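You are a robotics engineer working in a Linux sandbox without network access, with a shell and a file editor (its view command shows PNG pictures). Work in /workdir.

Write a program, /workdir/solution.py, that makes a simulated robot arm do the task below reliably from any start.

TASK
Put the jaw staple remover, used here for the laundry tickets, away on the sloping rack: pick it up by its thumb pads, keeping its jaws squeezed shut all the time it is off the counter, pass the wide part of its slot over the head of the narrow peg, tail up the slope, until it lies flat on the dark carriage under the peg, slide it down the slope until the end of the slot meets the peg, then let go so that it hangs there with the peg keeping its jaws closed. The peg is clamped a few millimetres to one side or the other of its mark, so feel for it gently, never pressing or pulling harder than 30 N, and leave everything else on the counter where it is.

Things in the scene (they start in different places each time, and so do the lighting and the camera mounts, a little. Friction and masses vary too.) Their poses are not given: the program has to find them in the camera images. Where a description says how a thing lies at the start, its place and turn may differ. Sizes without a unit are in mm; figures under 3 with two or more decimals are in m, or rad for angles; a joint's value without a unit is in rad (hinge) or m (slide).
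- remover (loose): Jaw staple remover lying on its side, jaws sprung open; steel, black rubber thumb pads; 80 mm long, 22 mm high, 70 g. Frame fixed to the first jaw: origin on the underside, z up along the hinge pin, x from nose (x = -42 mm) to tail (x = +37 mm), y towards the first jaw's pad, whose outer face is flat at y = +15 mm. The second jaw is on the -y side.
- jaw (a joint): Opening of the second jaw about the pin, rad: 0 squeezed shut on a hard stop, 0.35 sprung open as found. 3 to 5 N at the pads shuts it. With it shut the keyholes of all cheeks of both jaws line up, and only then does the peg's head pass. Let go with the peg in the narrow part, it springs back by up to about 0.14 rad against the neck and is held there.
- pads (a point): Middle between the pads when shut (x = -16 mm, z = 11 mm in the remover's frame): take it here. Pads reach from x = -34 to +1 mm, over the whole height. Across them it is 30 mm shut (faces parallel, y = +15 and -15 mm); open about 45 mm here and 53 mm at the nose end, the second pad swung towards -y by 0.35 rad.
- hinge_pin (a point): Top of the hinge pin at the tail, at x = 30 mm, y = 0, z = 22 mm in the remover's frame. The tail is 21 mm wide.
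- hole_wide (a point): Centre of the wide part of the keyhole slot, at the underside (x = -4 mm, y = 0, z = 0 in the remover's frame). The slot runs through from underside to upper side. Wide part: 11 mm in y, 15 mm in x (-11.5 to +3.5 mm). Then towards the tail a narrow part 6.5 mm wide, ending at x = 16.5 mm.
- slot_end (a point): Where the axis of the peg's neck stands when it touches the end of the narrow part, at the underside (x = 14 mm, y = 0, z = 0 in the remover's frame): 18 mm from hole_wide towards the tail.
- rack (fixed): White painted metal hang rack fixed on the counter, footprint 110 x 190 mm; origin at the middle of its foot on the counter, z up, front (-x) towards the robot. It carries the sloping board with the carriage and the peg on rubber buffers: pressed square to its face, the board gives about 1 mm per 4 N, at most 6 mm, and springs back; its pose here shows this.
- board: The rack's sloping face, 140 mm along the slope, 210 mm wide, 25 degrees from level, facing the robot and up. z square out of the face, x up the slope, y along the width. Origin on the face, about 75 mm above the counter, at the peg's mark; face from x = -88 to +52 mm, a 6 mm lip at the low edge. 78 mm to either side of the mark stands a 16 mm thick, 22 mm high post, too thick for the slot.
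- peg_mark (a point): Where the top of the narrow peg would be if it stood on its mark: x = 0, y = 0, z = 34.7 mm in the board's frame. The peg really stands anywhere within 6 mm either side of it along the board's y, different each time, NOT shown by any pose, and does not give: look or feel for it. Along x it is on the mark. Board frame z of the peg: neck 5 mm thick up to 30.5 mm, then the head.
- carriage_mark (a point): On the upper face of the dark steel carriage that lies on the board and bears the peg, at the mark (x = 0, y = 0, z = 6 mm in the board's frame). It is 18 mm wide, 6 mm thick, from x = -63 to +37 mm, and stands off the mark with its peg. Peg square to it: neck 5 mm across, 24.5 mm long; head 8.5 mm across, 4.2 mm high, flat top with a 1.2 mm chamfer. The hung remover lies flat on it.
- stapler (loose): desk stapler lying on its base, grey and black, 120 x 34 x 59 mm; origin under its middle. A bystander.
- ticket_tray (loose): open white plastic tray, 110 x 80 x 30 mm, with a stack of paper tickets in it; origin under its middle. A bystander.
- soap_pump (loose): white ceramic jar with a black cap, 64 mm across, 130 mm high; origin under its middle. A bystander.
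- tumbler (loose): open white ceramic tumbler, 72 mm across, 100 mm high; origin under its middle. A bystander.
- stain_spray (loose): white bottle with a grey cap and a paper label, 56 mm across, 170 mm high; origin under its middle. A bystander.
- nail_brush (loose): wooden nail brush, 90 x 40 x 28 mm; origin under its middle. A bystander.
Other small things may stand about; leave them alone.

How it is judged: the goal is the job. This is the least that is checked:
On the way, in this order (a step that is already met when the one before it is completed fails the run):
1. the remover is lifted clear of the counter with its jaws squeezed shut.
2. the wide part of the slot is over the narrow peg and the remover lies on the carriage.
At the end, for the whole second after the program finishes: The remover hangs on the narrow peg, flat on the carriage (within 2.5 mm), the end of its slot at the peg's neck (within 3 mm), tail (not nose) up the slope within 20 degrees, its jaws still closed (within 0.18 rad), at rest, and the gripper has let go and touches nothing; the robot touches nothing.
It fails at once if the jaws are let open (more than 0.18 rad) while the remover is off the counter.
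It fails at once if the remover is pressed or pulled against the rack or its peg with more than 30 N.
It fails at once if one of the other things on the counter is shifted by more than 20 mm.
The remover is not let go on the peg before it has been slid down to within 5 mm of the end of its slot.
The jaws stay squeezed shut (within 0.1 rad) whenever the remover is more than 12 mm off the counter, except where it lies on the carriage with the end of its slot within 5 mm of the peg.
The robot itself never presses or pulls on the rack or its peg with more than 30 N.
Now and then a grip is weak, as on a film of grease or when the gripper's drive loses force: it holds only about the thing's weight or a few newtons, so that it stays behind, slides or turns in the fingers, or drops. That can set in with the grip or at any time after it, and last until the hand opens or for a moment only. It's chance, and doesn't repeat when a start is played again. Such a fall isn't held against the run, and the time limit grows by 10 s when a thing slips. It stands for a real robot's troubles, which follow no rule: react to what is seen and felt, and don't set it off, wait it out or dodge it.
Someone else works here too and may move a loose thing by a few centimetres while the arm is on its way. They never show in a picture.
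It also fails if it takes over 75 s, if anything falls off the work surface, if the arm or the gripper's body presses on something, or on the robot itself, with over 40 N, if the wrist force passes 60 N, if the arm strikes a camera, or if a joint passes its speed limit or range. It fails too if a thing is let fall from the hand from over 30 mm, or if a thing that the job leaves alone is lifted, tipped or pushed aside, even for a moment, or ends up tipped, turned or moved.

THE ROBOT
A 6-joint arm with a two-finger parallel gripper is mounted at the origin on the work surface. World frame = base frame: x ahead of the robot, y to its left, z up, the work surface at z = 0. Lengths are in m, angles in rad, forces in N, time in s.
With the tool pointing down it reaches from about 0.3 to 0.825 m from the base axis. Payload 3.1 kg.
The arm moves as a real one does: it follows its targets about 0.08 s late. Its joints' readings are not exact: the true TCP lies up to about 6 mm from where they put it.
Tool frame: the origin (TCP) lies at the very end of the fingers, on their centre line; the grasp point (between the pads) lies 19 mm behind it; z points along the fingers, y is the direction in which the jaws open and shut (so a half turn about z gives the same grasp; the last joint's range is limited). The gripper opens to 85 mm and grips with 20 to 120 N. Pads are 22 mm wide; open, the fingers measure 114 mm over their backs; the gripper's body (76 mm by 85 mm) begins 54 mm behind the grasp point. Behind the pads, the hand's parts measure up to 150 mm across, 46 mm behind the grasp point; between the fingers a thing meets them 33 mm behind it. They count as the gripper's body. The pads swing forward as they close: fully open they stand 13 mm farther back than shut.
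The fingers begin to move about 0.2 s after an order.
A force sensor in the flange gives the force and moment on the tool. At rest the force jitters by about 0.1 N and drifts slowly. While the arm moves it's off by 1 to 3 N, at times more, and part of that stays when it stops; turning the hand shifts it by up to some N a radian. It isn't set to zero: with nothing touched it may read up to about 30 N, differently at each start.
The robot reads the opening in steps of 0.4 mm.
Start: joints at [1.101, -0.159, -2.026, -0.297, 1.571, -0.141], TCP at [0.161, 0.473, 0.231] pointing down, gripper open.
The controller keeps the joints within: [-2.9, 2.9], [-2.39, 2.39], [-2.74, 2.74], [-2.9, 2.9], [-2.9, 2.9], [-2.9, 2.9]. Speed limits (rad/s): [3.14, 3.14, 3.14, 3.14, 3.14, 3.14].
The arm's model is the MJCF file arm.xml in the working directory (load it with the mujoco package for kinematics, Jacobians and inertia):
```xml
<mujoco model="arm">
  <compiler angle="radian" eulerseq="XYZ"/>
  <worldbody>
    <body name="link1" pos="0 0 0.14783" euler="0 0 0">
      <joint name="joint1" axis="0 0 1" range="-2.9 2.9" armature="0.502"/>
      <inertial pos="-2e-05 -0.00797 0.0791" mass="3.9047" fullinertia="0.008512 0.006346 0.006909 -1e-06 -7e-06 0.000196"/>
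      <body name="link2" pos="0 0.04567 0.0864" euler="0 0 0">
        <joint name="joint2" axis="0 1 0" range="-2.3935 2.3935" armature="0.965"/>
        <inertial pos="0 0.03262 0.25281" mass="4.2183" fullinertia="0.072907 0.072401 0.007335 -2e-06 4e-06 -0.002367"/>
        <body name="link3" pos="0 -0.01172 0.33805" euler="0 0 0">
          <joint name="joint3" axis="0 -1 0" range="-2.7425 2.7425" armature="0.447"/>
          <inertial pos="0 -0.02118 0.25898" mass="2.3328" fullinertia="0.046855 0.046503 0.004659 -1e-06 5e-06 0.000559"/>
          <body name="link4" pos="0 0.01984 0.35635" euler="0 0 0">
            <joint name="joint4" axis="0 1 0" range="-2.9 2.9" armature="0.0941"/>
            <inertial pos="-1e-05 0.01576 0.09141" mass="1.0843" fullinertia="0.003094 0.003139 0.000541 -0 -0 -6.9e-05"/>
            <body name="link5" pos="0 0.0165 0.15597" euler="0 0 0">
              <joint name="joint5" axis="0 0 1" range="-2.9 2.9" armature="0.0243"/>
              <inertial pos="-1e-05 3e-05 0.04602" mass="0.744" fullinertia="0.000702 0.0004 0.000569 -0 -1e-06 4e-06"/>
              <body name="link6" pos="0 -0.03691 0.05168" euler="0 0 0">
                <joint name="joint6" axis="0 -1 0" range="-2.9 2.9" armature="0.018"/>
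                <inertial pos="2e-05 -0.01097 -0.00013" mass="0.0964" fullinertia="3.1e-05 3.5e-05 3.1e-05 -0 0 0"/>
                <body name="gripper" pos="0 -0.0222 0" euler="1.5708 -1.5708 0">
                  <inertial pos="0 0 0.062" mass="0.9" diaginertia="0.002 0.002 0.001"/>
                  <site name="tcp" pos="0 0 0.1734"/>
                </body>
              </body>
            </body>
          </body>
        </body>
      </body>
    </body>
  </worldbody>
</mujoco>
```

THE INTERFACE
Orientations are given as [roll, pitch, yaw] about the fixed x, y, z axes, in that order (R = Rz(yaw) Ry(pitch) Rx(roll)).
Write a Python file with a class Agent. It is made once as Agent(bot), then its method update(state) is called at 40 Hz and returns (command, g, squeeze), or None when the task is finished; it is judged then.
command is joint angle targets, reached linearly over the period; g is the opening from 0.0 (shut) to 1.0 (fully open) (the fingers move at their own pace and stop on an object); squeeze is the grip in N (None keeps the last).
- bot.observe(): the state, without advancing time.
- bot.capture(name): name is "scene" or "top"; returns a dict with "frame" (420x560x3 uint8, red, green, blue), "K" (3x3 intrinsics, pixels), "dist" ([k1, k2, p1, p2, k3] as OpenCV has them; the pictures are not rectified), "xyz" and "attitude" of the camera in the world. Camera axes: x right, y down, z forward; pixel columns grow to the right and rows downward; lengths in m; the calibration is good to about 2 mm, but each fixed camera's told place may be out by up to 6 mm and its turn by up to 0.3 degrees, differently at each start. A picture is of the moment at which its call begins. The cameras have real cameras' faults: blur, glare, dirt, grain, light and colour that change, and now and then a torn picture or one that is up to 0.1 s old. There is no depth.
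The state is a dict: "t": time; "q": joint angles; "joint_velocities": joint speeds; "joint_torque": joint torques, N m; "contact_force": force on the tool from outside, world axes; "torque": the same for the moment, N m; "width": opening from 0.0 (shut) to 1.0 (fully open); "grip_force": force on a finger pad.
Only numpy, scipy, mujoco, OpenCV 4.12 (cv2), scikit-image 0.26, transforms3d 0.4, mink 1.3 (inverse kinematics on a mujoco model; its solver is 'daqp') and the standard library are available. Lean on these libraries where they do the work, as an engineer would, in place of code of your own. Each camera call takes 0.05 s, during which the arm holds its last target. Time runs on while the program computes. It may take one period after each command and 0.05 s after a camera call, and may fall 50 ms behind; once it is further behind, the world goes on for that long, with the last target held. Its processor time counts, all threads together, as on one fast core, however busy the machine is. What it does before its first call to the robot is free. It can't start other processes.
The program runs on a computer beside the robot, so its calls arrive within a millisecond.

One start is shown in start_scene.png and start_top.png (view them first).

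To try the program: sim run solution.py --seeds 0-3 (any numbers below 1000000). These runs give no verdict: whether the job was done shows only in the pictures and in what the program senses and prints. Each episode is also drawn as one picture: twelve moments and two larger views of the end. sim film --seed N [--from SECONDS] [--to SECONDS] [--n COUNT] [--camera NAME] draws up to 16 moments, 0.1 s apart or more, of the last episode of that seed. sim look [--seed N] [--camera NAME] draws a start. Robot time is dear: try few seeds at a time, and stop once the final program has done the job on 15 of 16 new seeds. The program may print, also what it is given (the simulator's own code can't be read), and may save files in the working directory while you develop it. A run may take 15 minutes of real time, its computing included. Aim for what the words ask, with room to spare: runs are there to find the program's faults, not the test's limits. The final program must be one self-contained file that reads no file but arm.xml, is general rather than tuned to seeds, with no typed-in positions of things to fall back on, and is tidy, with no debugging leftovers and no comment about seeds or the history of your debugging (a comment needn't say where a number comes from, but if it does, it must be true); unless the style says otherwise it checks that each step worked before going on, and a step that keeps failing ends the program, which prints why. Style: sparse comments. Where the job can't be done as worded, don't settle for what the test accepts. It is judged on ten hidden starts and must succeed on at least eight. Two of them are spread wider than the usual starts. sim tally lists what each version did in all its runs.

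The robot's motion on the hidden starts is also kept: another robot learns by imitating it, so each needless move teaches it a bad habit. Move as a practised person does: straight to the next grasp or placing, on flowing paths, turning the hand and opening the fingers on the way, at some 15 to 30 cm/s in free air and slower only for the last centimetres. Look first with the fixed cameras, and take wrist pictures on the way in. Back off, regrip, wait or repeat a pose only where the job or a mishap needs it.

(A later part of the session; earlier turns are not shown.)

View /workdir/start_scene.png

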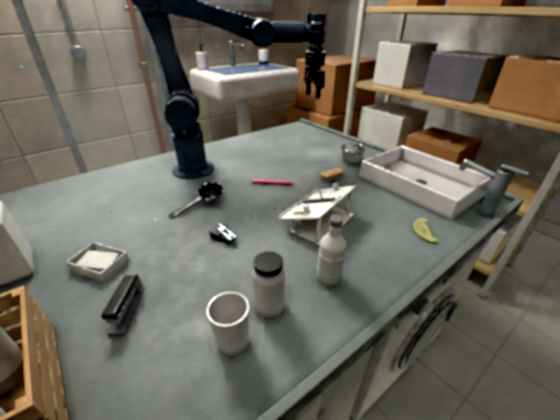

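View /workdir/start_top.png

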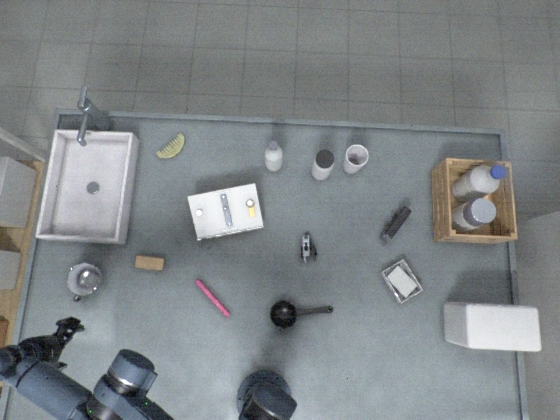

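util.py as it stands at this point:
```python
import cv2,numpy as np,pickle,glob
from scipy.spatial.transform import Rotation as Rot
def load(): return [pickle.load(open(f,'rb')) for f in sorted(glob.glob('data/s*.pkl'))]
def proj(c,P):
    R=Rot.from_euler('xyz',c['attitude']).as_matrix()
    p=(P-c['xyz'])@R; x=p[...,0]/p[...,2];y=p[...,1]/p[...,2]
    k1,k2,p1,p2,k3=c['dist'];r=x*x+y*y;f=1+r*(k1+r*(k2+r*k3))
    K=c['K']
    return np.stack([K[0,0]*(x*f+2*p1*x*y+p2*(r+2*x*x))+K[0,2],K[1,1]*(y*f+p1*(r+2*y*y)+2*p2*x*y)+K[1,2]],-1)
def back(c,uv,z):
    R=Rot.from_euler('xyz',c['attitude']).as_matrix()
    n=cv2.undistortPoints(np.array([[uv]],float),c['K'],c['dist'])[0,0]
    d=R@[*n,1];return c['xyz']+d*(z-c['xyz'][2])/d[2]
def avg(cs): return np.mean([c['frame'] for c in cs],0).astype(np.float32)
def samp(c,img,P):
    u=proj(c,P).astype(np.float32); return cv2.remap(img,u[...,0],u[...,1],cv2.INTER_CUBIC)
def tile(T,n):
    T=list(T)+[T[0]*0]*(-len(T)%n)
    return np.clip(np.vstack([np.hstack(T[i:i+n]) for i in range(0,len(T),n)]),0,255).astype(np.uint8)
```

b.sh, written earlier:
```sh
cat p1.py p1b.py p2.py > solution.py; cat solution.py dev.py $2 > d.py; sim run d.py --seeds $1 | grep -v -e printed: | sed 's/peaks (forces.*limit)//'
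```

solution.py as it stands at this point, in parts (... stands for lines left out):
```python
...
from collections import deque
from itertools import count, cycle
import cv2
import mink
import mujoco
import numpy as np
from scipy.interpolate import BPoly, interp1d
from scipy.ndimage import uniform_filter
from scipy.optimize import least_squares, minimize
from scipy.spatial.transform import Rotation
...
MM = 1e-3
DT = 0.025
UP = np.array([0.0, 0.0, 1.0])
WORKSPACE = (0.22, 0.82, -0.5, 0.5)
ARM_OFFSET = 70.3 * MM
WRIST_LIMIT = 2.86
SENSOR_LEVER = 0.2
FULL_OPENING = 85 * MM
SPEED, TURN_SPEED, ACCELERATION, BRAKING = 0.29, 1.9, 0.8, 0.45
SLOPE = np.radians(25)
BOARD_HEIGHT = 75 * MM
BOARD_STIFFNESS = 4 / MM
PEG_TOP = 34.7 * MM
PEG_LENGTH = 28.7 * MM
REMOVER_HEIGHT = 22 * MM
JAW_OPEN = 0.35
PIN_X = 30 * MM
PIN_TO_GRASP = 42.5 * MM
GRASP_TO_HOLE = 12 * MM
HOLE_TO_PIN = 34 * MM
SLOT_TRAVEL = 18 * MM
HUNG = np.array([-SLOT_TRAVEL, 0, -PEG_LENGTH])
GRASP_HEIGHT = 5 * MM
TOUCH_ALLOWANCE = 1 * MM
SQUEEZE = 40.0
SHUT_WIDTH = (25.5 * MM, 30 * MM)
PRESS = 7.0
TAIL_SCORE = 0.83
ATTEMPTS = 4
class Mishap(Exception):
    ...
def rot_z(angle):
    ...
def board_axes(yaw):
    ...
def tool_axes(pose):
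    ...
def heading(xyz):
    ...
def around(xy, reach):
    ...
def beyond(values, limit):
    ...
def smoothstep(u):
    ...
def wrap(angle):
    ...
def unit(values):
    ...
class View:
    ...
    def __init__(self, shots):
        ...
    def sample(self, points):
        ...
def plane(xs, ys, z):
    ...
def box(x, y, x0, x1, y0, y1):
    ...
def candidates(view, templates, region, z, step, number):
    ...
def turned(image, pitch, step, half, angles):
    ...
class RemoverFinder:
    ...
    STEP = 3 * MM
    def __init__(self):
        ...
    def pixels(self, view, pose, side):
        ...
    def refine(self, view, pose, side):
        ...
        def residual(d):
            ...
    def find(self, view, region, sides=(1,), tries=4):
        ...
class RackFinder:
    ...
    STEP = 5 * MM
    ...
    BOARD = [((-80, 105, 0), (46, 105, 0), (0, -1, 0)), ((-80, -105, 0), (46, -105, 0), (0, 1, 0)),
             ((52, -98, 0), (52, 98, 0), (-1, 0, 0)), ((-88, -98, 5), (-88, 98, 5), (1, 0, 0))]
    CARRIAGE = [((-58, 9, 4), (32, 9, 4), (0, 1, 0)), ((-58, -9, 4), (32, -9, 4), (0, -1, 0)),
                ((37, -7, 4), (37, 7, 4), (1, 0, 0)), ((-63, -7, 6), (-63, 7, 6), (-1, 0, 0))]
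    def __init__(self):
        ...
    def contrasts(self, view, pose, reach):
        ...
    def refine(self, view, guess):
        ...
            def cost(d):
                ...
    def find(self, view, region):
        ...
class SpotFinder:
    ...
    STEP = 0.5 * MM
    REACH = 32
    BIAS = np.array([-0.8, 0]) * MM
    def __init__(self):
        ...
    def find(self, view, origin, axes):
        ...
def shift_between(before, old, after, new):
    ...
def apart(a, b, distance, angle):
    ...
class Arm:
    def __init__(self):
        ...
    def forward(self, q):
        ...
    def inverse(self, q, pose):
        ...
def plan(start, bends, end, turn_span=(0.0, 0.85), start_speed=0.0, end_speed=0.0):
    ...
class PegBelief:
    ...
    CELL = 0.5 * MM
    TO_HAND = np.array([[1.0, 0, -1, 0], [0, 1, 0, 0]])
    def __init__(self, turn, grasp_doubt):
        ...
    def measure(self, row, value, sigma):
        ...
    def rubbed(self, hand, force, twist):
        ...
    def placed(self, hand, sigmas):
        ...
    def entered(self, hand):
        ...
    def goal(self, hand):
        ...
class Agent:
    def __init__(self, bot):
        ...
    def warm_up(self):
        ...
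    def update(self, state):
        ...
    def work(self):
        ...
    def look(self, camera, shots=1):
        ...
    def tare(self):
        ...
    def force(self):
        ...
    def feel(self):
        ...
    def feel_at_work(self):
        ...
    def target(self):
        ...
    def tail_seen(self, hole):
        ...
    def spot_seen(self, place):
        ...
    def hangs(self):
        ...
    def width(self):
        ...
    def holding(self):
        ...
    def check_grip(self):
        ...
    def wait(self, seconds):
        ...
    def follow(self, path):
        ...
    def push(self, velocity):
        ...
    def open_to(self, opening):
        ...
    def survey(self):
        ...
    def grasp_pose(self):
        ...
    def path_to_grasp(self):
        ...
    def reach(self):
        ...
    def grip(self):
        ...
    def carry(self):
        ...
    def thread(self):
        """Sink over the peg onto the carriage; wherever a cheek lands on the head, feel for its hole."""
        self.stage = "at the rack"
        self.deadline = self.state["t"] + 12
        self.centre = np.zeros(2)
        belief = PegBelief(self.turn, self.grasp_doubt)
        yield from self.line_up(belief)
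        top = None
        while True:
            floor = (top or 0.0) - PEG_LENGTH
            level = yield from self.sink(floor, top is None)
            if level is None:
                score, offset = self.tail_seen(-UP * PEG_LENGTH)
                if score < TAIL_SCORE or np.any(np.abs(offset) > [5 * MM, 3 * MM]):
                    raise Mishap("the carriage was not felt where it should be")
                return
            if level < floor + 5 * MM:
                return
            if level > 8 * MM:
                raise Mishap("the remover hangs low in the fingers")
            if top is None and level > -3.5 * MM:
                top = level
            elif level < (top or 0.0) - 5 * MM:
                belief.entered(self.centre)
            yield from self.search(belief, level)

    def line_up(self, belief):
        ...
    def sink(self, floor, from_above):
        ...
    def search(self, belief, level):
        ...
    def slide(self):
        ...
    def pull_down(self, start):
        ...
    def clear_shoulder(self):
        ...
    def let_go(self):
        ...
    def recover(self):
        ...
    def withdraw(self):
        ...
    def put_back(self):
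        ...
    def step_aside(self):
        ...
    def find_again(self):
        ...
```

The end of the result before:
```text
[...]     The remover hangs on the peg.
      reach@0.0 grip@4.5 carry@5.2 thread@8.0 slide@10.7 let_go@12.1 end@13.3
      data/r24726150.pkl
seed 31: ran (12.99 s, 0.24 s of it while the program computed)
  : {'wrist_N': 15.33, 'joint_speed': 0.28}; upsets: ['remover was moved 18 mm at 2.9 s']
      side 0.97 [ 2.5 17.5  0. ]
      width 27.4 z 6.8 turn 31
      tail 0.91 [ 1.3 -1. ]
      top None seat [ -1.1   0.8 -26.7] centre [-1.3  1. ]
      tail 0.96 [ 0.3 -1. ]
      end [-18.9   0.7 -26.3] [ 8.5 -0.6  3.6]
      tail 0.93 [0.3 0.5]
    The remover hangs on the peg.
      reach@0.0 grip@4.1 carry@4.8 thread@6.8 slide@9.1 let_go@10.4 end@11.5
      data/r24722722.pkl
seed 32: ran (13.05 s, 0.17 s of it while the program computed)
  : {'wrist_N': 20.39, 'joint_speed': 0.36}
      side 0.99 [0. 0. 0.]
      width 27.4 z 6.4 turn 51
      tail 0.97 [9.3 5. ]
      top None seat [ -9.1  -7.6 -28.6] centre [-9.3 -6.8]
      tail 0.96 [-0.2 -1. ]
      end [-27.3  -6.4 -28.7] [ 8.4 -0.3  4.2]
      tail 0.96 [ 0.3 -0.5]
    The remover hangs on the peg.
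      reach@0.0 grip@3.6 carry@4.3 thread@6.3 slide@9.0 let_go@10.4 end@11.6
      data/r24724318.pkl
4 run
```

```bash
cd /workdir; python - <<'E'
from util import *
np.set_printoptions(precision=1,suppress=True,linewidth=200)
for f in('24724318','24515511'):
  L=pickle.load(open(f'data/r{f}.pkl','rb'))['log'];z=[l['st']['contact_force'] for l in L if l['tag']=='reach'][-6]
  for l in [l for l in L if l['tag']=='grip'][-13:]+[l for l in L if l['tag']=='carry'][:8]:
    s=l['st'];print('%.2f'%s['t'],l['tag'],(l['pose'][:3]*1e3),(l['tcp']*1e3),s['contact_force']-z,'%.1f %.0f'%(s['width']*85,s['grip_force']))
E
```

```text
4.00 grip [ 433.  -114.2    5. ] [ 432.7 -114.2    5. ] [-0.2  0.7  0.5] 65.8 0
4.03 grip [ 433.  -114.2    5. ] [ 432.6 -114.7    5.1] [-1.4 -1.   0.8] 62.4 0
4.05 grip [ 433.  -114.2    5. ] [ 432.6 -114.8    5.1] [-0.7  1.1  0.5] 58.9 0
4.08 grip [ 433.  -114.2    5. ] [ 432.6 -115.2    5.1] [-0.3  0.7  0.8] 55.1 0
4.10 grip [ 433.  -114.2    5. ] [ 432.4 -115.6    5.1] [-0.6  0.1  1. ] 51.3 1
4.12 grip [ 433.  -114.2    5. ] [ 432.5 -115.8    5.2] [-2.   2.   5.3] 47.5 3
4.15 grip [ 433.  -114.2    5. ] [ 432.9 -116.     5.6] [-1.   1.6  6. ] 43.7 3
4.17 grip [ 433.  -114.2    5. ] [ 433.1 -116.2    5.8] [-0.7  2.   6.7] 39.9 4
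4.20 grip [ 433.  -114.2    5.1] [ 433.1 -116.3    5.9] [-2.9  1.1  9.1] 36.1 5
4.22 grip [ 433.  -114.2    5.3] [ 433.2 -116.5    6. ] [-2.1  0.9  9.2] 31.9 6
4.25 grip [ 433.  -114.2    5.4] [ 433.3 -116.8    6.3] [-8.5  4.1 19.8] 28.1 34
4.28 grip [ 433.  -114.2    5.8] [ 433.4 -116.8    6.4] [-10.1   4.7  22.7] 27.4 38
4.30 grip [ 433.  -114.2    6.2] [ 433.4 -116.8    6.4] [-8.   2.8 17.5] 27.4 37
4.33 carry [ 433.  -114.2    7.2] [ 433.4 -116.8    6.4] [-9.1  3.4 20.6] 27.4 37
4.35 carry [ 433.  -114.2    7.9] [ 433.4 -116.8    6.5] [-7.1  2.5 17.5] 27.4 37
4.38 carry [ 433.  -114.2    8.9] [ 433.4 -116.8    6.6] [-1.7  0.7  8.2] 27.4 37
4.40 carry [ 433.  -114.1   10.6] [ 433.3 -116.8    6.7] [ 2.1 -0.6  2.7] 27.4 38
4.42 carry [ 433.  -114.1   12.8] [ 432.7 -116.6    6.8] [1.4 0.1 1.6] 27.4 38
4.45 carry [ 433.  -113.9   15.5] [ 432.1 -116.4    6.9] [ 0.2  0.1 -1.2] 27.4 38
4.47 carry [ 433.1 -113.7   18.7] [ 431.3 -116.1    7.4] [-0.   0.6 -2.4] 27.4 38
4.50 carry [ 433.2 -113.2   22.4] [ 430.9 -116.     8.8] [-0.6  0.7 -2. ] 27.4 38
4.03 grip [523.1 -54.6   5. ] [523.1 -55.8   5.2] [ 0.1 -0.5  0. ] 65.8 0
4.06 grip [523.1 -54.6   5. ] [523.  -55.8   5.2] [ 0.5 -0.5 -0.2] 62.4 0
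4.08 grip [523.1 -54.6   5. ] [523.1 -55.8   5.2] [ 0.1 -1.5  0.7] 58.9 1
4.11 grip [523.1 -54.6   5. ] [523.4 -54.7   5.2] [-0.1 -0.6  0.9] 55.1 0
4.13 grip [523.1 -54.6   5. ] [523.6 -53.9   5.3] [0.8 0.3 0.6] 51.3 0
4.16 grip [523.1 -54.6   5. ] [523.7 -53.4   5.3] [0.8 0.9 1.1] 47.5 1
4.18 grip [523.1 -54.6   5. ] [523.9 -53.1   5.5] [-1.2  0.6  5.6] 43.7 3
4.21 grip [523.1 -54.6   5. ] [524.3 -52.9   6. ] [-2.1  0.   7.2] 39.9 4
4.23 grip [523.1 -54.6   5.2] [524.6 -52.6   6.2] [-0.6  0.7  8.5] 36.1 5
4.26 grip [523.1 -54.6   5.4] [524.9 -51.7   6.4] [-1.6  3.2  8.5] 31.9 6
4.28 grip [523.1 -54.6   5.5] [525.1 -50.7   6.5] [-9.2  2.8 23.7] 28.1 30
4.31 grip [523.1 -54.6   5.8] [525.1 -50.5   6.7] [-3.4  1.5 10.3] 27.4 41
4.33 grip [523.1 -54.6   6.2] [525.1 -50.6   6.6] [-4.3  4.5 12.4] 27.4 41
4.36 carry [523.1 -54.6   7.2] [525.2 -50.7   6.6] [-6.1  2.2 17.2] 27.4 42
4.38 carry [523.1 -54.6   7.9] [525.2 -50.7   6.6] [-2.7  0.5 12.1] 27.4 40
4.41 carry [523.1 -54.6   8.9] [525.1 -50.7   6.6] [-1.   1.5 10.2] 27.4 40
4.43 carry [523.1 -54.6  10.6] [525.1 -50.7   6.7] [3.2 0.2 3.8] 27.4 39
4.46 carry [523.1 -54.5  12.8] [524.7 -50.6   6.8] [ 2.4 -0.4  2.1] 27.4 39
4.48 carry [523.1 -54.4  15.5] [524.1 -50.7   6.9] [ 1.2 -0.3 -0.3] 27.4 39
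4.51 carry [523.1 -54.2  18.8] [523.2 -50.6   7.2] [ 0.9 -0.2 -2. ] 27.4 39
4.53 carry [523.1 -53.9  22.5] [522.4 -50.6   8.1] [ 0.6  0.4 -3.7] 27.4 39
```

```bash
cd /workdir; sed -i 's/if level < floor + 5 \* MM:/if level < floor + (6.5 if top is None else 5) * MM:/' p2.py; cat p1.py p1b.py p2.py > solution.py; sed -n '1,/^class Agent/p' solution.py | head -120; sim run solution.py --seeds 5100-5107 | sed 's/peaks (forces.*limit)//' | grep -v printed:
```

```text
"""Hangs the staple remover on the rack's narrow peg: finds both by sight, and the peg's exact place by touch."""
from collections import deque
from itertools import count, cycle

import cv2
import mink
import mujoco
import numpy as np
from scipy.interpolate import BPoly, interp1d
from scipy.ndimage import uniform_filter
from scipy.optimize import least_squares, minimize
from scipy.spatial.transform import Rotation

cv2.setNumThreads(1)

MM = 1e-3
DT = 0.025
UP = np.array([0.0, 0.0, 1.0])

WORKSPACE = (0.22, 0.82, -0.5, 0.5)
ARM_OFFSET = 70.3 * MM
WRIST_LIMIT = 2.86
SENSOR_LEVER = 0.2
FULL_OPENING = 85 * MM
SPEED, TURN_SPEED, ACCELERATION, BRAKING = 0.29, 1.9, 0.8, 0.45

SLOPE = np.radians(25)
BOARD_HEIGHT = 75 * MM
BOARD_STIFFNESS = 4 / MM
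PEG_TOP = 34.7 * MM
PEG_LENGTH = 28.7 * MM

REMOVER_HEIGHT = 22 * MM
JAW_OPEN = 0.35
PIN_X = 30 * MM
PIN_TO_GRASP = 42.5 * MM
GRASP_TO_HOLE = 12 * MM
HOLE_TO_PIN = 34 * MM
SLOT_TRAVEL = 18 * MM
HUNG = np.array([-SLOT_TRAVEL, 0, -PEG_LENGTH])

GRASP_HEIGHT = 5 * MM
TOUCH_ALLOWANCE = 1 * MM
SQUEEZE = 40.0
SHUT_WIDTH = (25.5 * MM, 30 * MM)
PRESS = 7.0
TAIL_SCORE = 0.83
ATTEMPTS = 4


class Mishap(Exception):
    pass


def rot_z(angle):
    c, s = np.cos(angle), np.sin(angle)
    return np.array([[c, -s, 0], [s, c, 0], [0, 0, 1]])


def board_axes(yaw):
    c, s = np.cos(SLOPE), np.sin(SLOPE)
    return rot_z(yaw) @ np.array([[c, 0, -s], [0, 1, 0], [s, 0, c]])


def tool_axes(pose):
    """A pose is xyz, the yaw of the downward tool's x axis, and a rotation vector that then tilts it."""
    return Rotation.from_rotvec(pose[4:]).as_matrix() @ rot_z(pose[3]) @ np.diag([1.0, -1.0, -1.0])


def heading(xyz):
    """Angle of the first joint with the tool over xyz; the last joint stands at heading - yaw."""
    return np.arctan2(xyz[..., 1], xyz[..., 0]) - np.arcsin(ARM_OFFSET / np.hypot(xyz[..., 0], xyz[..., 1]))


def around(xy, reach):
    return xy[0] - reach, xy[0] + reach, xy[1] - reach, xy[1] + reach


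def beyond(values, limit):
    return values - np.clip(values, -limit, limit)


def smoothstep(u):
    u = np.clip(u, 0, 1)
    return u * u * (3 - 2 * u)


def wrap(angle):
    return (angle + np.pi) % (2 * np.pi) - np.pi


def unit(values):
    values = values - values.mean()
    return values / (np.linalg.norm(values) + 1e-9)


class View:
    """A grey picture that can be sampled at world points."""

    def __init__(self, shots):
        frames = [shot["frame"].astype(np.float32) @ np.full(3, 1 / 3, np.float32) for shot in shots]
        if len(frames) == 3:
            a, b, c = frames
            frames = [np.maximum(np.minimum(a, b), np.minimum(np.maximum(a, b), c))]
        self.grey = frames[0]
        self.K, self.dist, self.xyz = (np.asarray(shots[0][k]) for k in ("K", "dist", "xyz"))
        self.axes = Rotation.from_euler("xyz", shots[0]["attitude"]).as_matrix()

    def sample(self, points):
        p = (points - self.xyz) @ self.axes
        x, y = p[..., 0] / p[..., 2], p[..., 1] / p[..., 2]
        k1, k2, p1, p2, k3 = self.dist
        r = x * x + y * y
        radial = 1 + r * (k1 + r * (k2 + r * k3))
        u = self.K[0, 0] * (x * radial + 2 * p1 * x * y + p2 * (r + 2 * x * x)) + self.K[0, 2]
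        v = self.K[1, 1] * (y * radial + p1 * (r + 2 * y * y) + 2 * p2 * x * y) + self.K[1, 2]
        values = cv2.remap(self.grey, np.atleast_2d(u).astype(np.float32), np.atleast_2d(v).astype(np.float32),
                           cv2.INTER_CUBIC, borderMode=cv2.BORDER_REPLICATE)
        return values.reshape(u.shape)

seed 5100: ran (14.06 s, 0.26 s of it while the program computed)
  : {'wrist_N': 11.47, 'joint_speed': 0.49}; upsets: ['remover was moved 17 mm at 2.8 s']
    The remover hangs on the peg.
seed 5101: ran (15.36 s, 0.23 s of it while the program computed)
  : {'wrist_N': 12.68, 'joint_speed': 0.46}
    The remover hangs on the peg.
seed 5102: ran (12.98 s, 0.46 s of it while the program computed)
  : {'wrist_N': 13.04, 'joint_speed': 0.34}; upsets: ['remover was moved 34 mm at 2.4 s']
    The remover hangs on the peg.
seed 5103: ran (13.65 s, 0.35 s of it while the program computed)
  : {'wrist_N': 11.45, 'joint_speed': 0.3}; upsets: ['remover was moved 19 mm at 2.5 s']
    The remover hangs on the peg.
seed 5104: ran (12.62 s, 0.17 s of it while the program computed)
  : {'wrist_N': 13.47, 'joint_speed': 0.33}; upsets: ['remover was moved 27 mm at 2.1 s']
    The remover hangs on the peg.
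seed 5105: ran (13.3 s, 0.17 s of it while the program computed)
  : {'wrist_N': 12.86, 'joint_speed': 0.33}; upsets: ['remover was moved 19 mm at 2.6 s']
    The remover hangs on the peg.
seed 5106: ran (13.31 s, 0.33 s of it while the program computed)
  : {'wrist_N': 11.26, 'joint_speed': 0.33}
    The remover hangs on the peg.
seed 5107: ran (13.22 s, 0.12 s of it while the program computed)
  : {'wrist_N': 21.73, 'joint_speed': 0.28}; upsets: ['remover was moved 22 mm at 2.9 s']
    The remover hangs on the peg.
seed 5100 drawn, picture: /workdir/pics/film_84_5100.png
seed 5101 drawn, picture: /workdir/pics/film_84_5101.png
seed 5102 drawn, picture: /workdir/pics/film_84_5102.png
seed 5103 drawn, picture: /workdir/pics/film_84_5103.png
seed 5104 drawn, picture: /workdir/pics/film_84_5104.png
seed 5105 drawn, picture: /workdir/pics/film_84_5105.png
seed 5106 drawn, picture: /workdir/pics/film_84_5106.png
seed 5107 drawn, picture: /workdir/pics/film_84_5107.png
8 run
```

```bash
cd /workdir; sim run solution.py --seeds 5108-5115 | sed 's/peaks (forces.*limit)//' | grep -v -e printed: -e drawn; python - <<'E'
from util import *
T=[]
for s in range(5100,5116):
    im=cv2.imread(sorted(glob.glob(f'pics/film_*_{s}.png'))[-1]);h=im.shape[0]
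    a=cv2.resize(im[h-450:,:600][135:275,160:335],None,fx=2.4,fy=2.4,interpolation=cv2.INTER_CUBIC);cv2.putText(a,str(s),(4,18),0,.6,(0,0,255),2);T.append(a)
cv2.imwrite('z.png',tile(T,4))
E
sim tally | tail -4
```

View /workdir/z.png

```text
seed 5108: ran (12.98 s, 0.13 s of it while the program computed)
  : {'wrist_N': 11.11, 'joint_speed': 0.31}
    The remover hangs on the peg.
seed 5109: ran (13.19 s, 0.19 s of it while the program computed)
  : {'wrist_N': 14.04, 'joint_speed': 0.27}
    The remover hangs on the peg.
seed 5110: ran (12.68 s, 0.21 s of it while the program computed)
  : {'wrist_N': 10.39, 'joint_speed': 0.34}; upsets: ['remover was moved 18 mm at 2.6 s']
    The remover hangs on the peg.
seed 5111: ran (13.0 s, 0.25 s of it while the program computed)
  : {'wrist_N': 15.59, 'joint_speed': 0.29}; upsets: ['remover was moved 30 mm at 2.4 s']
    The remover hangs on the peg.
seed 5112: ran (13.49 s, 0.22 s of it while the program computed)
  : {'wrist_N': 9.42, 'joint_speed': 0.36}
    The remover hangs on the peg.
seed 5113: ran (13.4 s, 0.7 s of it while the program computed)
  : {'wrist_N': 13.36, 'joint_speed': 0.32}
    The remover hangs on the peg.
seed 5114: ran (13.17 s, 0.37 s of it while the program computed)
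  : {'wrist_N': 15.6, 'joint_speed': 0.32}; upsets: ['remover was moved 31 mm at 2.6 s']
    The remover hangs on the peg.
seed 5115: ran (13.72 s, 0.29 s of it while the program computed)
  : {'wrist_N': 13.63, 'joint_speed': 0.37}
    The remover hangs on the peg.
8 run
version 11, d.py: 8 runs, on seeds 15-22; peak wrist force 22 N, highest fall 0 mm, largest shift of a thing to be left alone 0 mm
version 12, d.py: 8 runs, on seeds 20,23-29; peak wrist force 19 N, highest fall 0 mm, largest shift of a thing to be left alone 0 mm
version 13, d.py: 4 runs, on seeds 26,30-32; peak wrist force 20 N, highest fall 0 mm, largest shift of a thing to be left alone 1 mm
version 14, solution.py as it stands: 16 runs, on seeds 5100-5115; peak wrist force 22 N, highest fall 0 mm, largest shift of a thing to be left alone 0 mm
```

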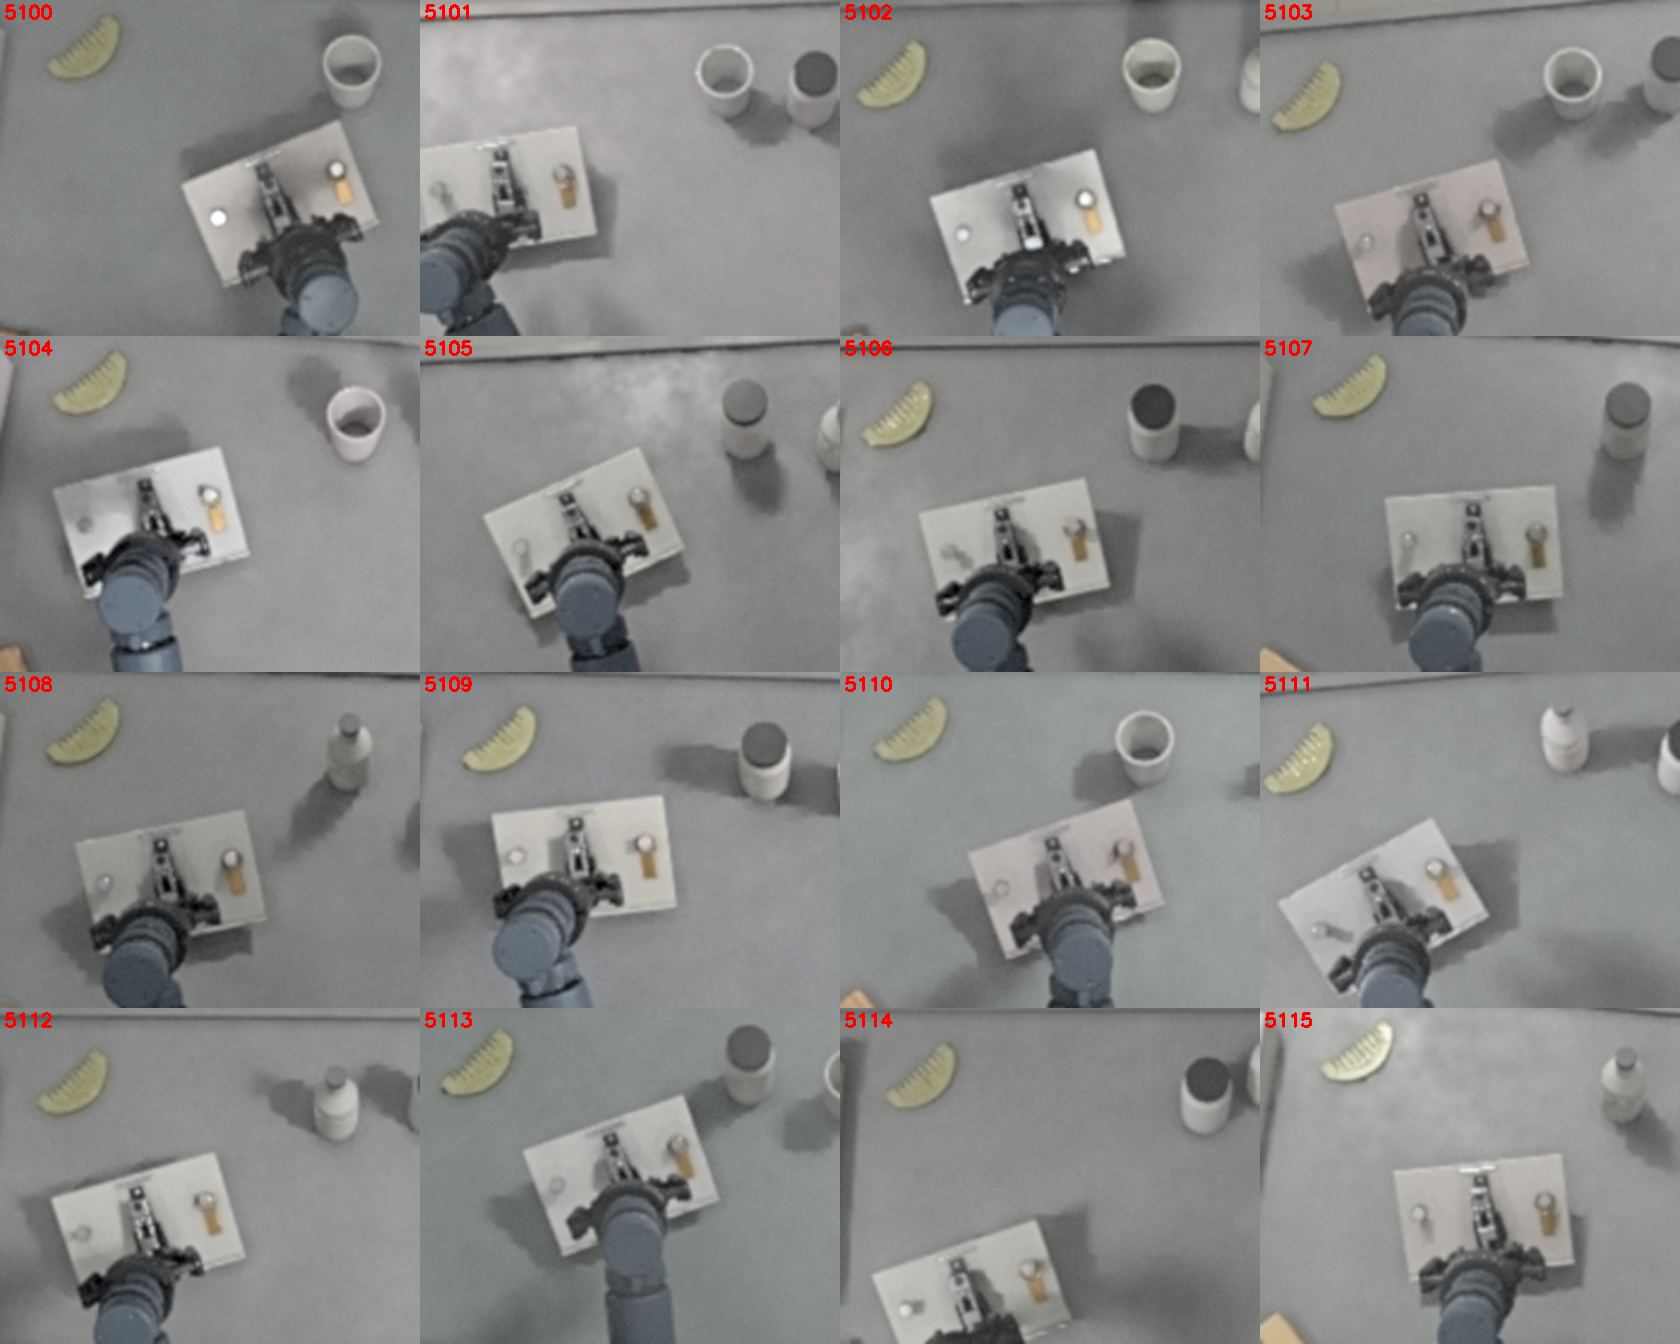

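```bash
cd /workdir; sim tally; python - <<'E'
from util import *
T=[]
for f in('24719393','24726150','24722722','24724318'):
    d=pickle.load(open(f'data/r{f}.pkl','rb'));P=[p for p in d['pics'] if p[1]=='top'];c=P[0][2]
    a=np.mean([p[2]['frame'] for p in P[:3]],0);b=np.mean([p[2]['frame'] for p in P[-3:]],0);b*=np.median(a,(0,1))/np.median(b,(0,1))
    im=a[...,::-1].astype(np.uint8).copy()
    for l in d['log'][::2]:
        u=proj(c,l['tcp']*[1,1,0]).astype(int);cv2.circle(im,tuple(u.tolist()),1,(0,0,255) if l['tcp'][2]<.11 else (255,0,0),-1)
    df=np.clip(128+3*cv2.GaussianBlur((b-a).mean(2),(0,0),.8),0,255)[...,None].repeat(3,2)
    T.append(cv2.resize(np.vstack([im[110:380,110:450],df[110:380,110:450]]).astype(np.uint8),None,fx=2,fy=2,interpolation=cv2.INTER_CUBIC))
cv2.imwrite('z.png',tile(T,2))
E
```

View /workdir/z.png

```text
versions 1-2: 27 runs
version 3, d.py: 4 runs, on seeds 0-3; peak wrist force 29 N, highest fall 0 mm, largest shift of a thing to be left alone 0 mm
version 4, d.py: 6 runs, on seeds 1-6; peak wrist force 14 N, highest fall 0 mm, largest shift of a thing to be left alone 0 mm
version 5, d.py: 8 runs, on seeds 7-14; peak wrist force 16 N, highest fall 0 mm, largest shift of a thing to be left alone 0 mm
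version 6, d.py: 2 runs, on seeds 10-11; peak wrist force 15 N, highest fall 0 mm, largest shift of a thing to be left alone 0 mm
version 7, d.py: 3 runs, on seeds 1-2,14; peak wrist force 12 N, highest fall 0 mm, largest shift of a thing to be left alone 0 mm
version 8, d.py: 2 runs, on seeds 10-11; peak wrist force 12 N, highest fall 0 mm, largest shift of a thing to be left alone 0 mm
version 9, d.py: 2 runs, on seeds 2,14; peak wrist force 13 N, highest fall 0 mm, largest shift of a thing to be left alone 0 mm
version 10, d.py: 2 runs, on seeds 5-6; peak wrist force 15 N, highest fall 18 mm, largest shift of a thing to be left alone 0 mm
version 11, d.py: 8 runs, on seeds 15-22; peak wrist force 22 N, highest fall 0 mm, largest shift of a thing to be left alone 0 mm
version 12, d.py: 8 runs, on seeds 20,23-29; peak wrist force 19 N, highest fall 0 mm, largest shift of a thing to be left alone 0 mm
version 13, d.py: 4 runs, on seeds 26,30-32; peak wrist force 20 N, highest fall 0 mm, largest shift of a thing to be left alone 1 mm
version 14, solution.py as it stands: 16 runs, on seeds 5100-5115; peak wrist force 22 N, highest fall 0 mm, largest shift of a thing to be left alone 0 mm
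```

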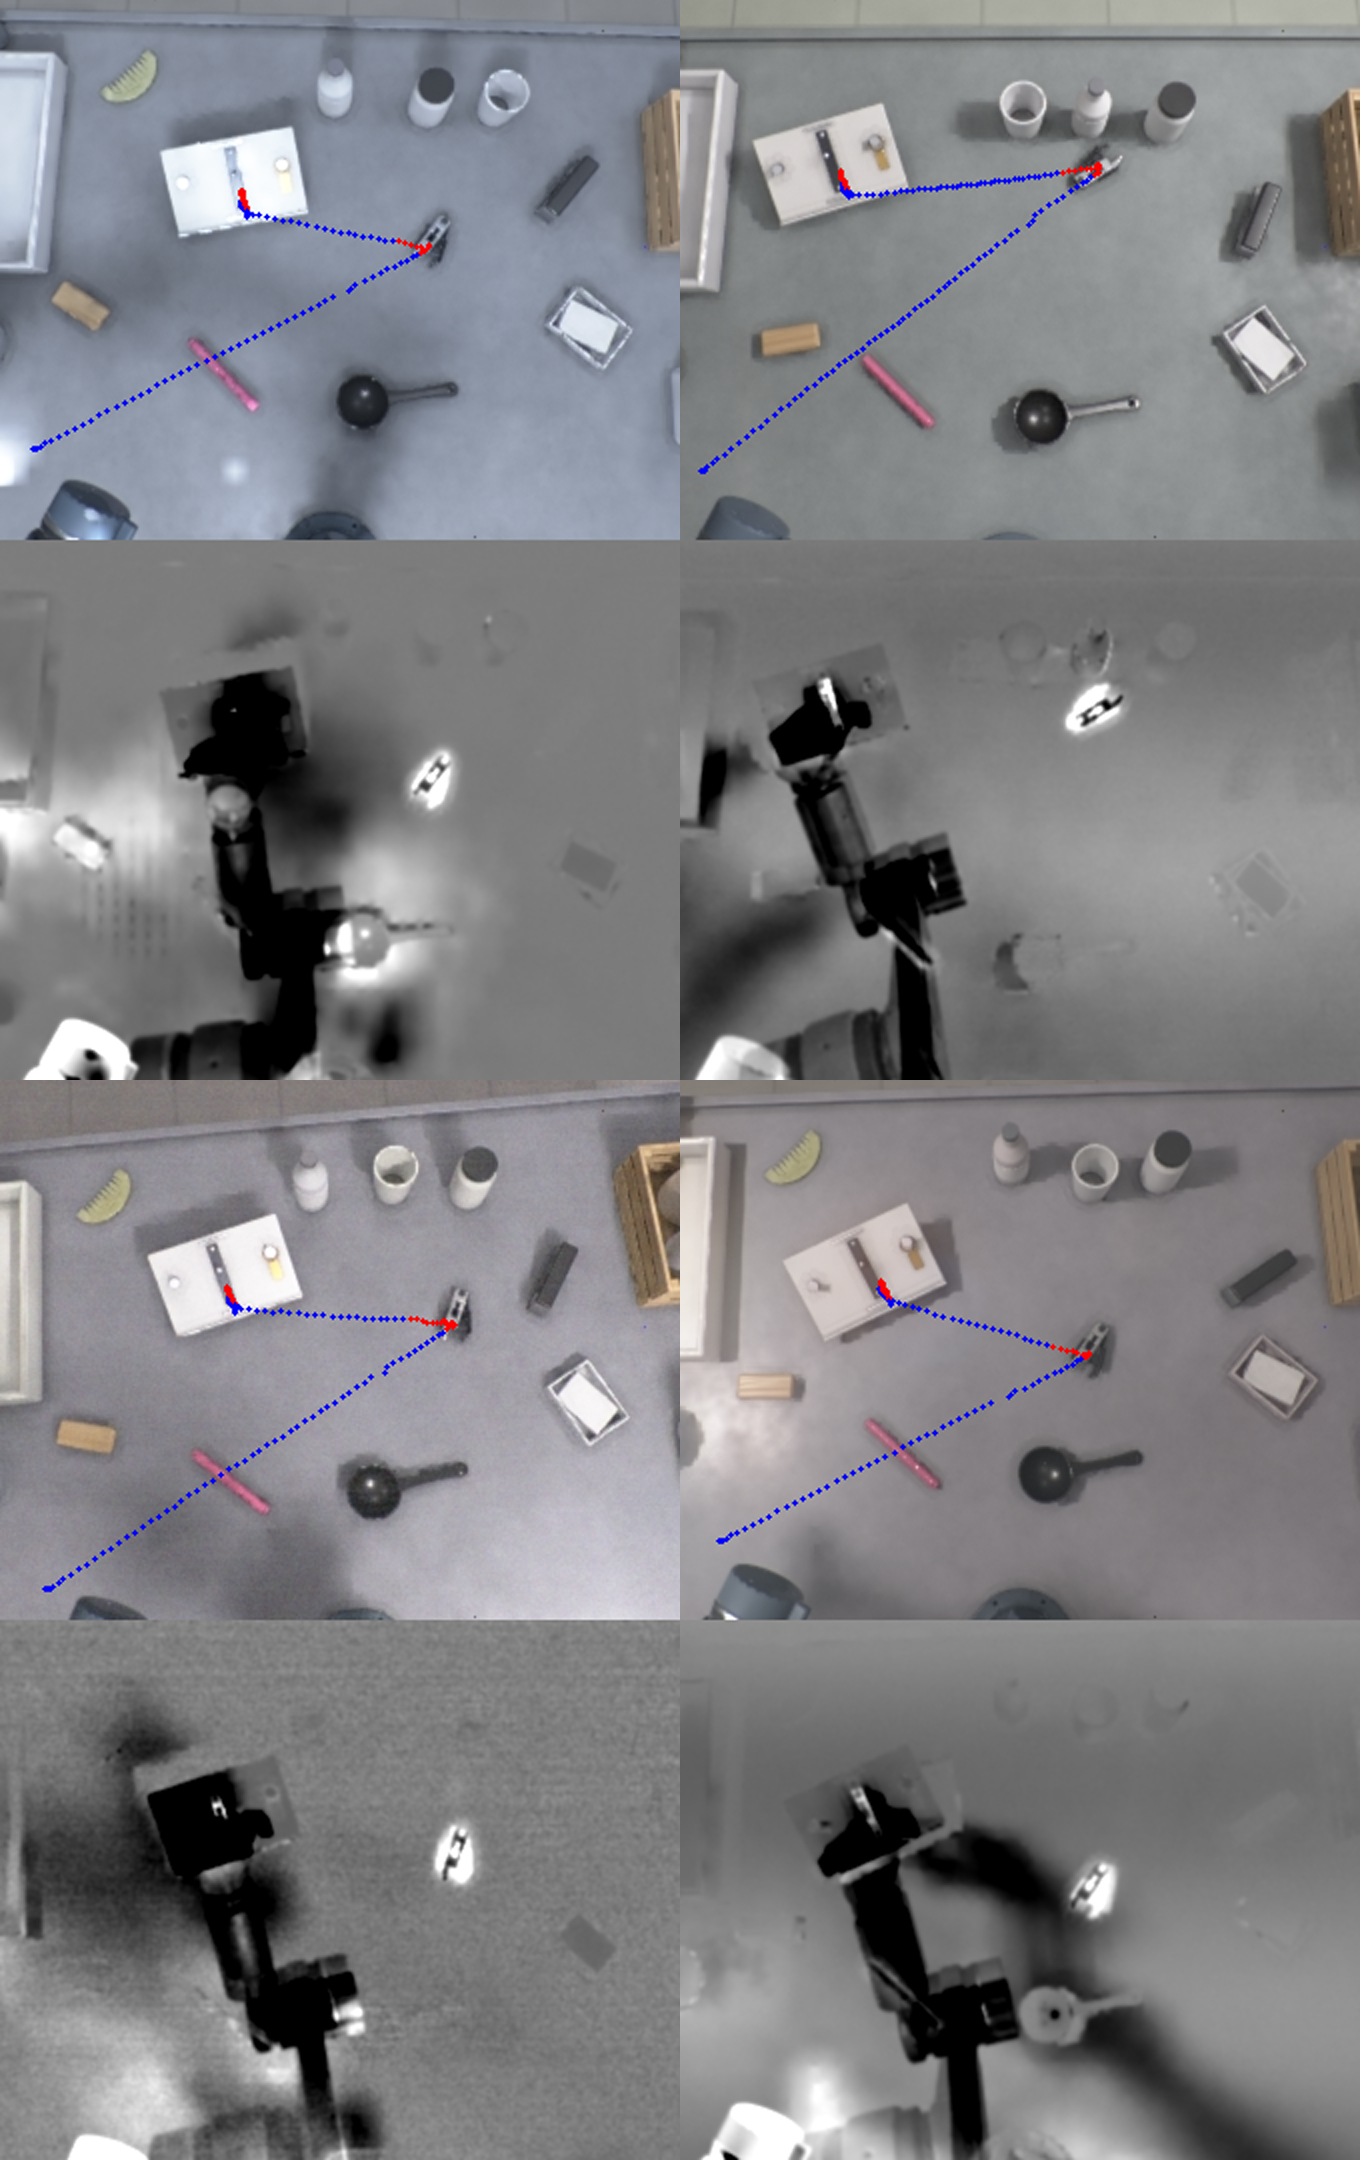

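```bash
cd /workdir; python - <<'E'
from util import *
np.set_printoptions(precision=1,suppress=True,linewidth=200)
L=pickle.load(open('data/r24726150.pkl','rb'))['log']
for l in L[::3]:
    s=l['st']
    if 3.3<s['t']<5.0: print('%.2f'%s['t'],l['tag'],l['tcp']*1e3,s['contact_force'],(s['torque']*1e3).round(),'%.0f %.1f'%(s['width']*85,s['grip_force']))
E
mkdir -p dev; mv data z*.png *.npy b.sh dev/; for f in *.py; do [ $f = solution.py ] || mv $f dev/; done; rm -rf __pycache__; ls; grep -n -i -e seed -e pickle -e "open(" solution.py; sim tally | tail -1
```

```text
3.34 reach [564.4 -45.9 176.5] [ 1.2 -4.6  7.3] [ 64. 216. 235.] 85 0.0
3.42 reach [576.6 -64.2 169.3] [ 0.1 -8.   7.1] [-145.  225.  227.] 85 0.0
3.49 reach [588.6 -81.9 161. ] [ 0.7 -9.2  7.9] [-131.  219.  250.] 85 0.0
3.57 reach [600.1 -98.6 150.7] [ 0.6 -8.   7.3] [-126.  197.  207.] 85 0.0
3.64 reach [ 610.6 -114.1  138.3] [ 0.2 -8.1  7.7] [-150.  224.  218.] 85 0.0
3.72 reach [ 620.  -126.5  123.2] [ 0.7 -8.3  7.8] [-118.  190.  244.] 85 0.0
3.79 reach [ 627.3 -136.   105.4] [ 1.8 -8.7  7.4] [-116.  182.  235.] 85 0.0
3.87 reach [ 632.1 -142.6   85.5] [-0.1 -8.6  7.4] [-157.  196.  218.] 85 0.0
3.99 reach [ 635.7 -146.5   64.7] [ 1.3 -7.5  9.9] [-79. 217. 235.] 85 0.0
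4.07 reach [ 639.1 -147.2   52.7] [-0.4 -8.5  7. ] [-87. 258. 259.] 85 0.0
4.14 reach [ 640.1 -147.7   38.3] [-1.1 -8.3  7.8] [-34. 336. 292.] 85 0.0
4.22 reach [ 641.8 -147.6   27.8] [-0.  -7.3  7.7] [-39. 305. 298.] 85 0.0
4.29 reach [ 642.7 -146.9   18.7] [-0.1 -7.1  7.8] [ 41. 286. 305.] 85 0.0
4.37 reach [ 643.  -146.9   11.8] [-0.3 -6.6  7.9] [-18. 326. 300.] 85 0.0
4.44 reach [ 643.  -146.8    7.4] [-0.2 -8.   7.7] [ 10. 339. 336.] 85 0.0
4.52 grip [ 643.4 -146.6    5.7] [ 0.1 -8.2  7.7] [-20. 329. 333.] 85 0.0
4.59 grip [ 643.6 -146.3    5.4] [ 0.2 -8.4  7.3] [-45. 334. 327.] 85 0.0
4.67 grip [ 643.8 -146.1    5.4] [ 0.1 -8.2  7.7] [-56. 352. 308.] 85 0.0
4.74 grip [ 644.1 -145.7    5.6] [-0.2 -7.9  8.1] [  6. 311. 331.] 76 0.0
4.82 grip [ 644.2 -144.9    5.4] [ 0.3 -8.1  7. ] [-87. 240. 245.] 66 0.0
4.89 grip [ 644.3 -144.3    5.4] [ 0.3 -8.5  7.1] [-79. 240. 262.] 55 0.0
4.97 grip [ 645.  -144.3    6.1] [ 1.  -7.6 11.7] [-81. 113. 264.] 44 3.1
arm.xml
dev
pics
solution.py
start_scene.png
start_top.png
version 14, solution.py as it stands: 16 runs, on seeds 5100-5115; peak wrist force 22 N, highest fall 0 mm, largest shift of a thing to be left alone 0 mm
```

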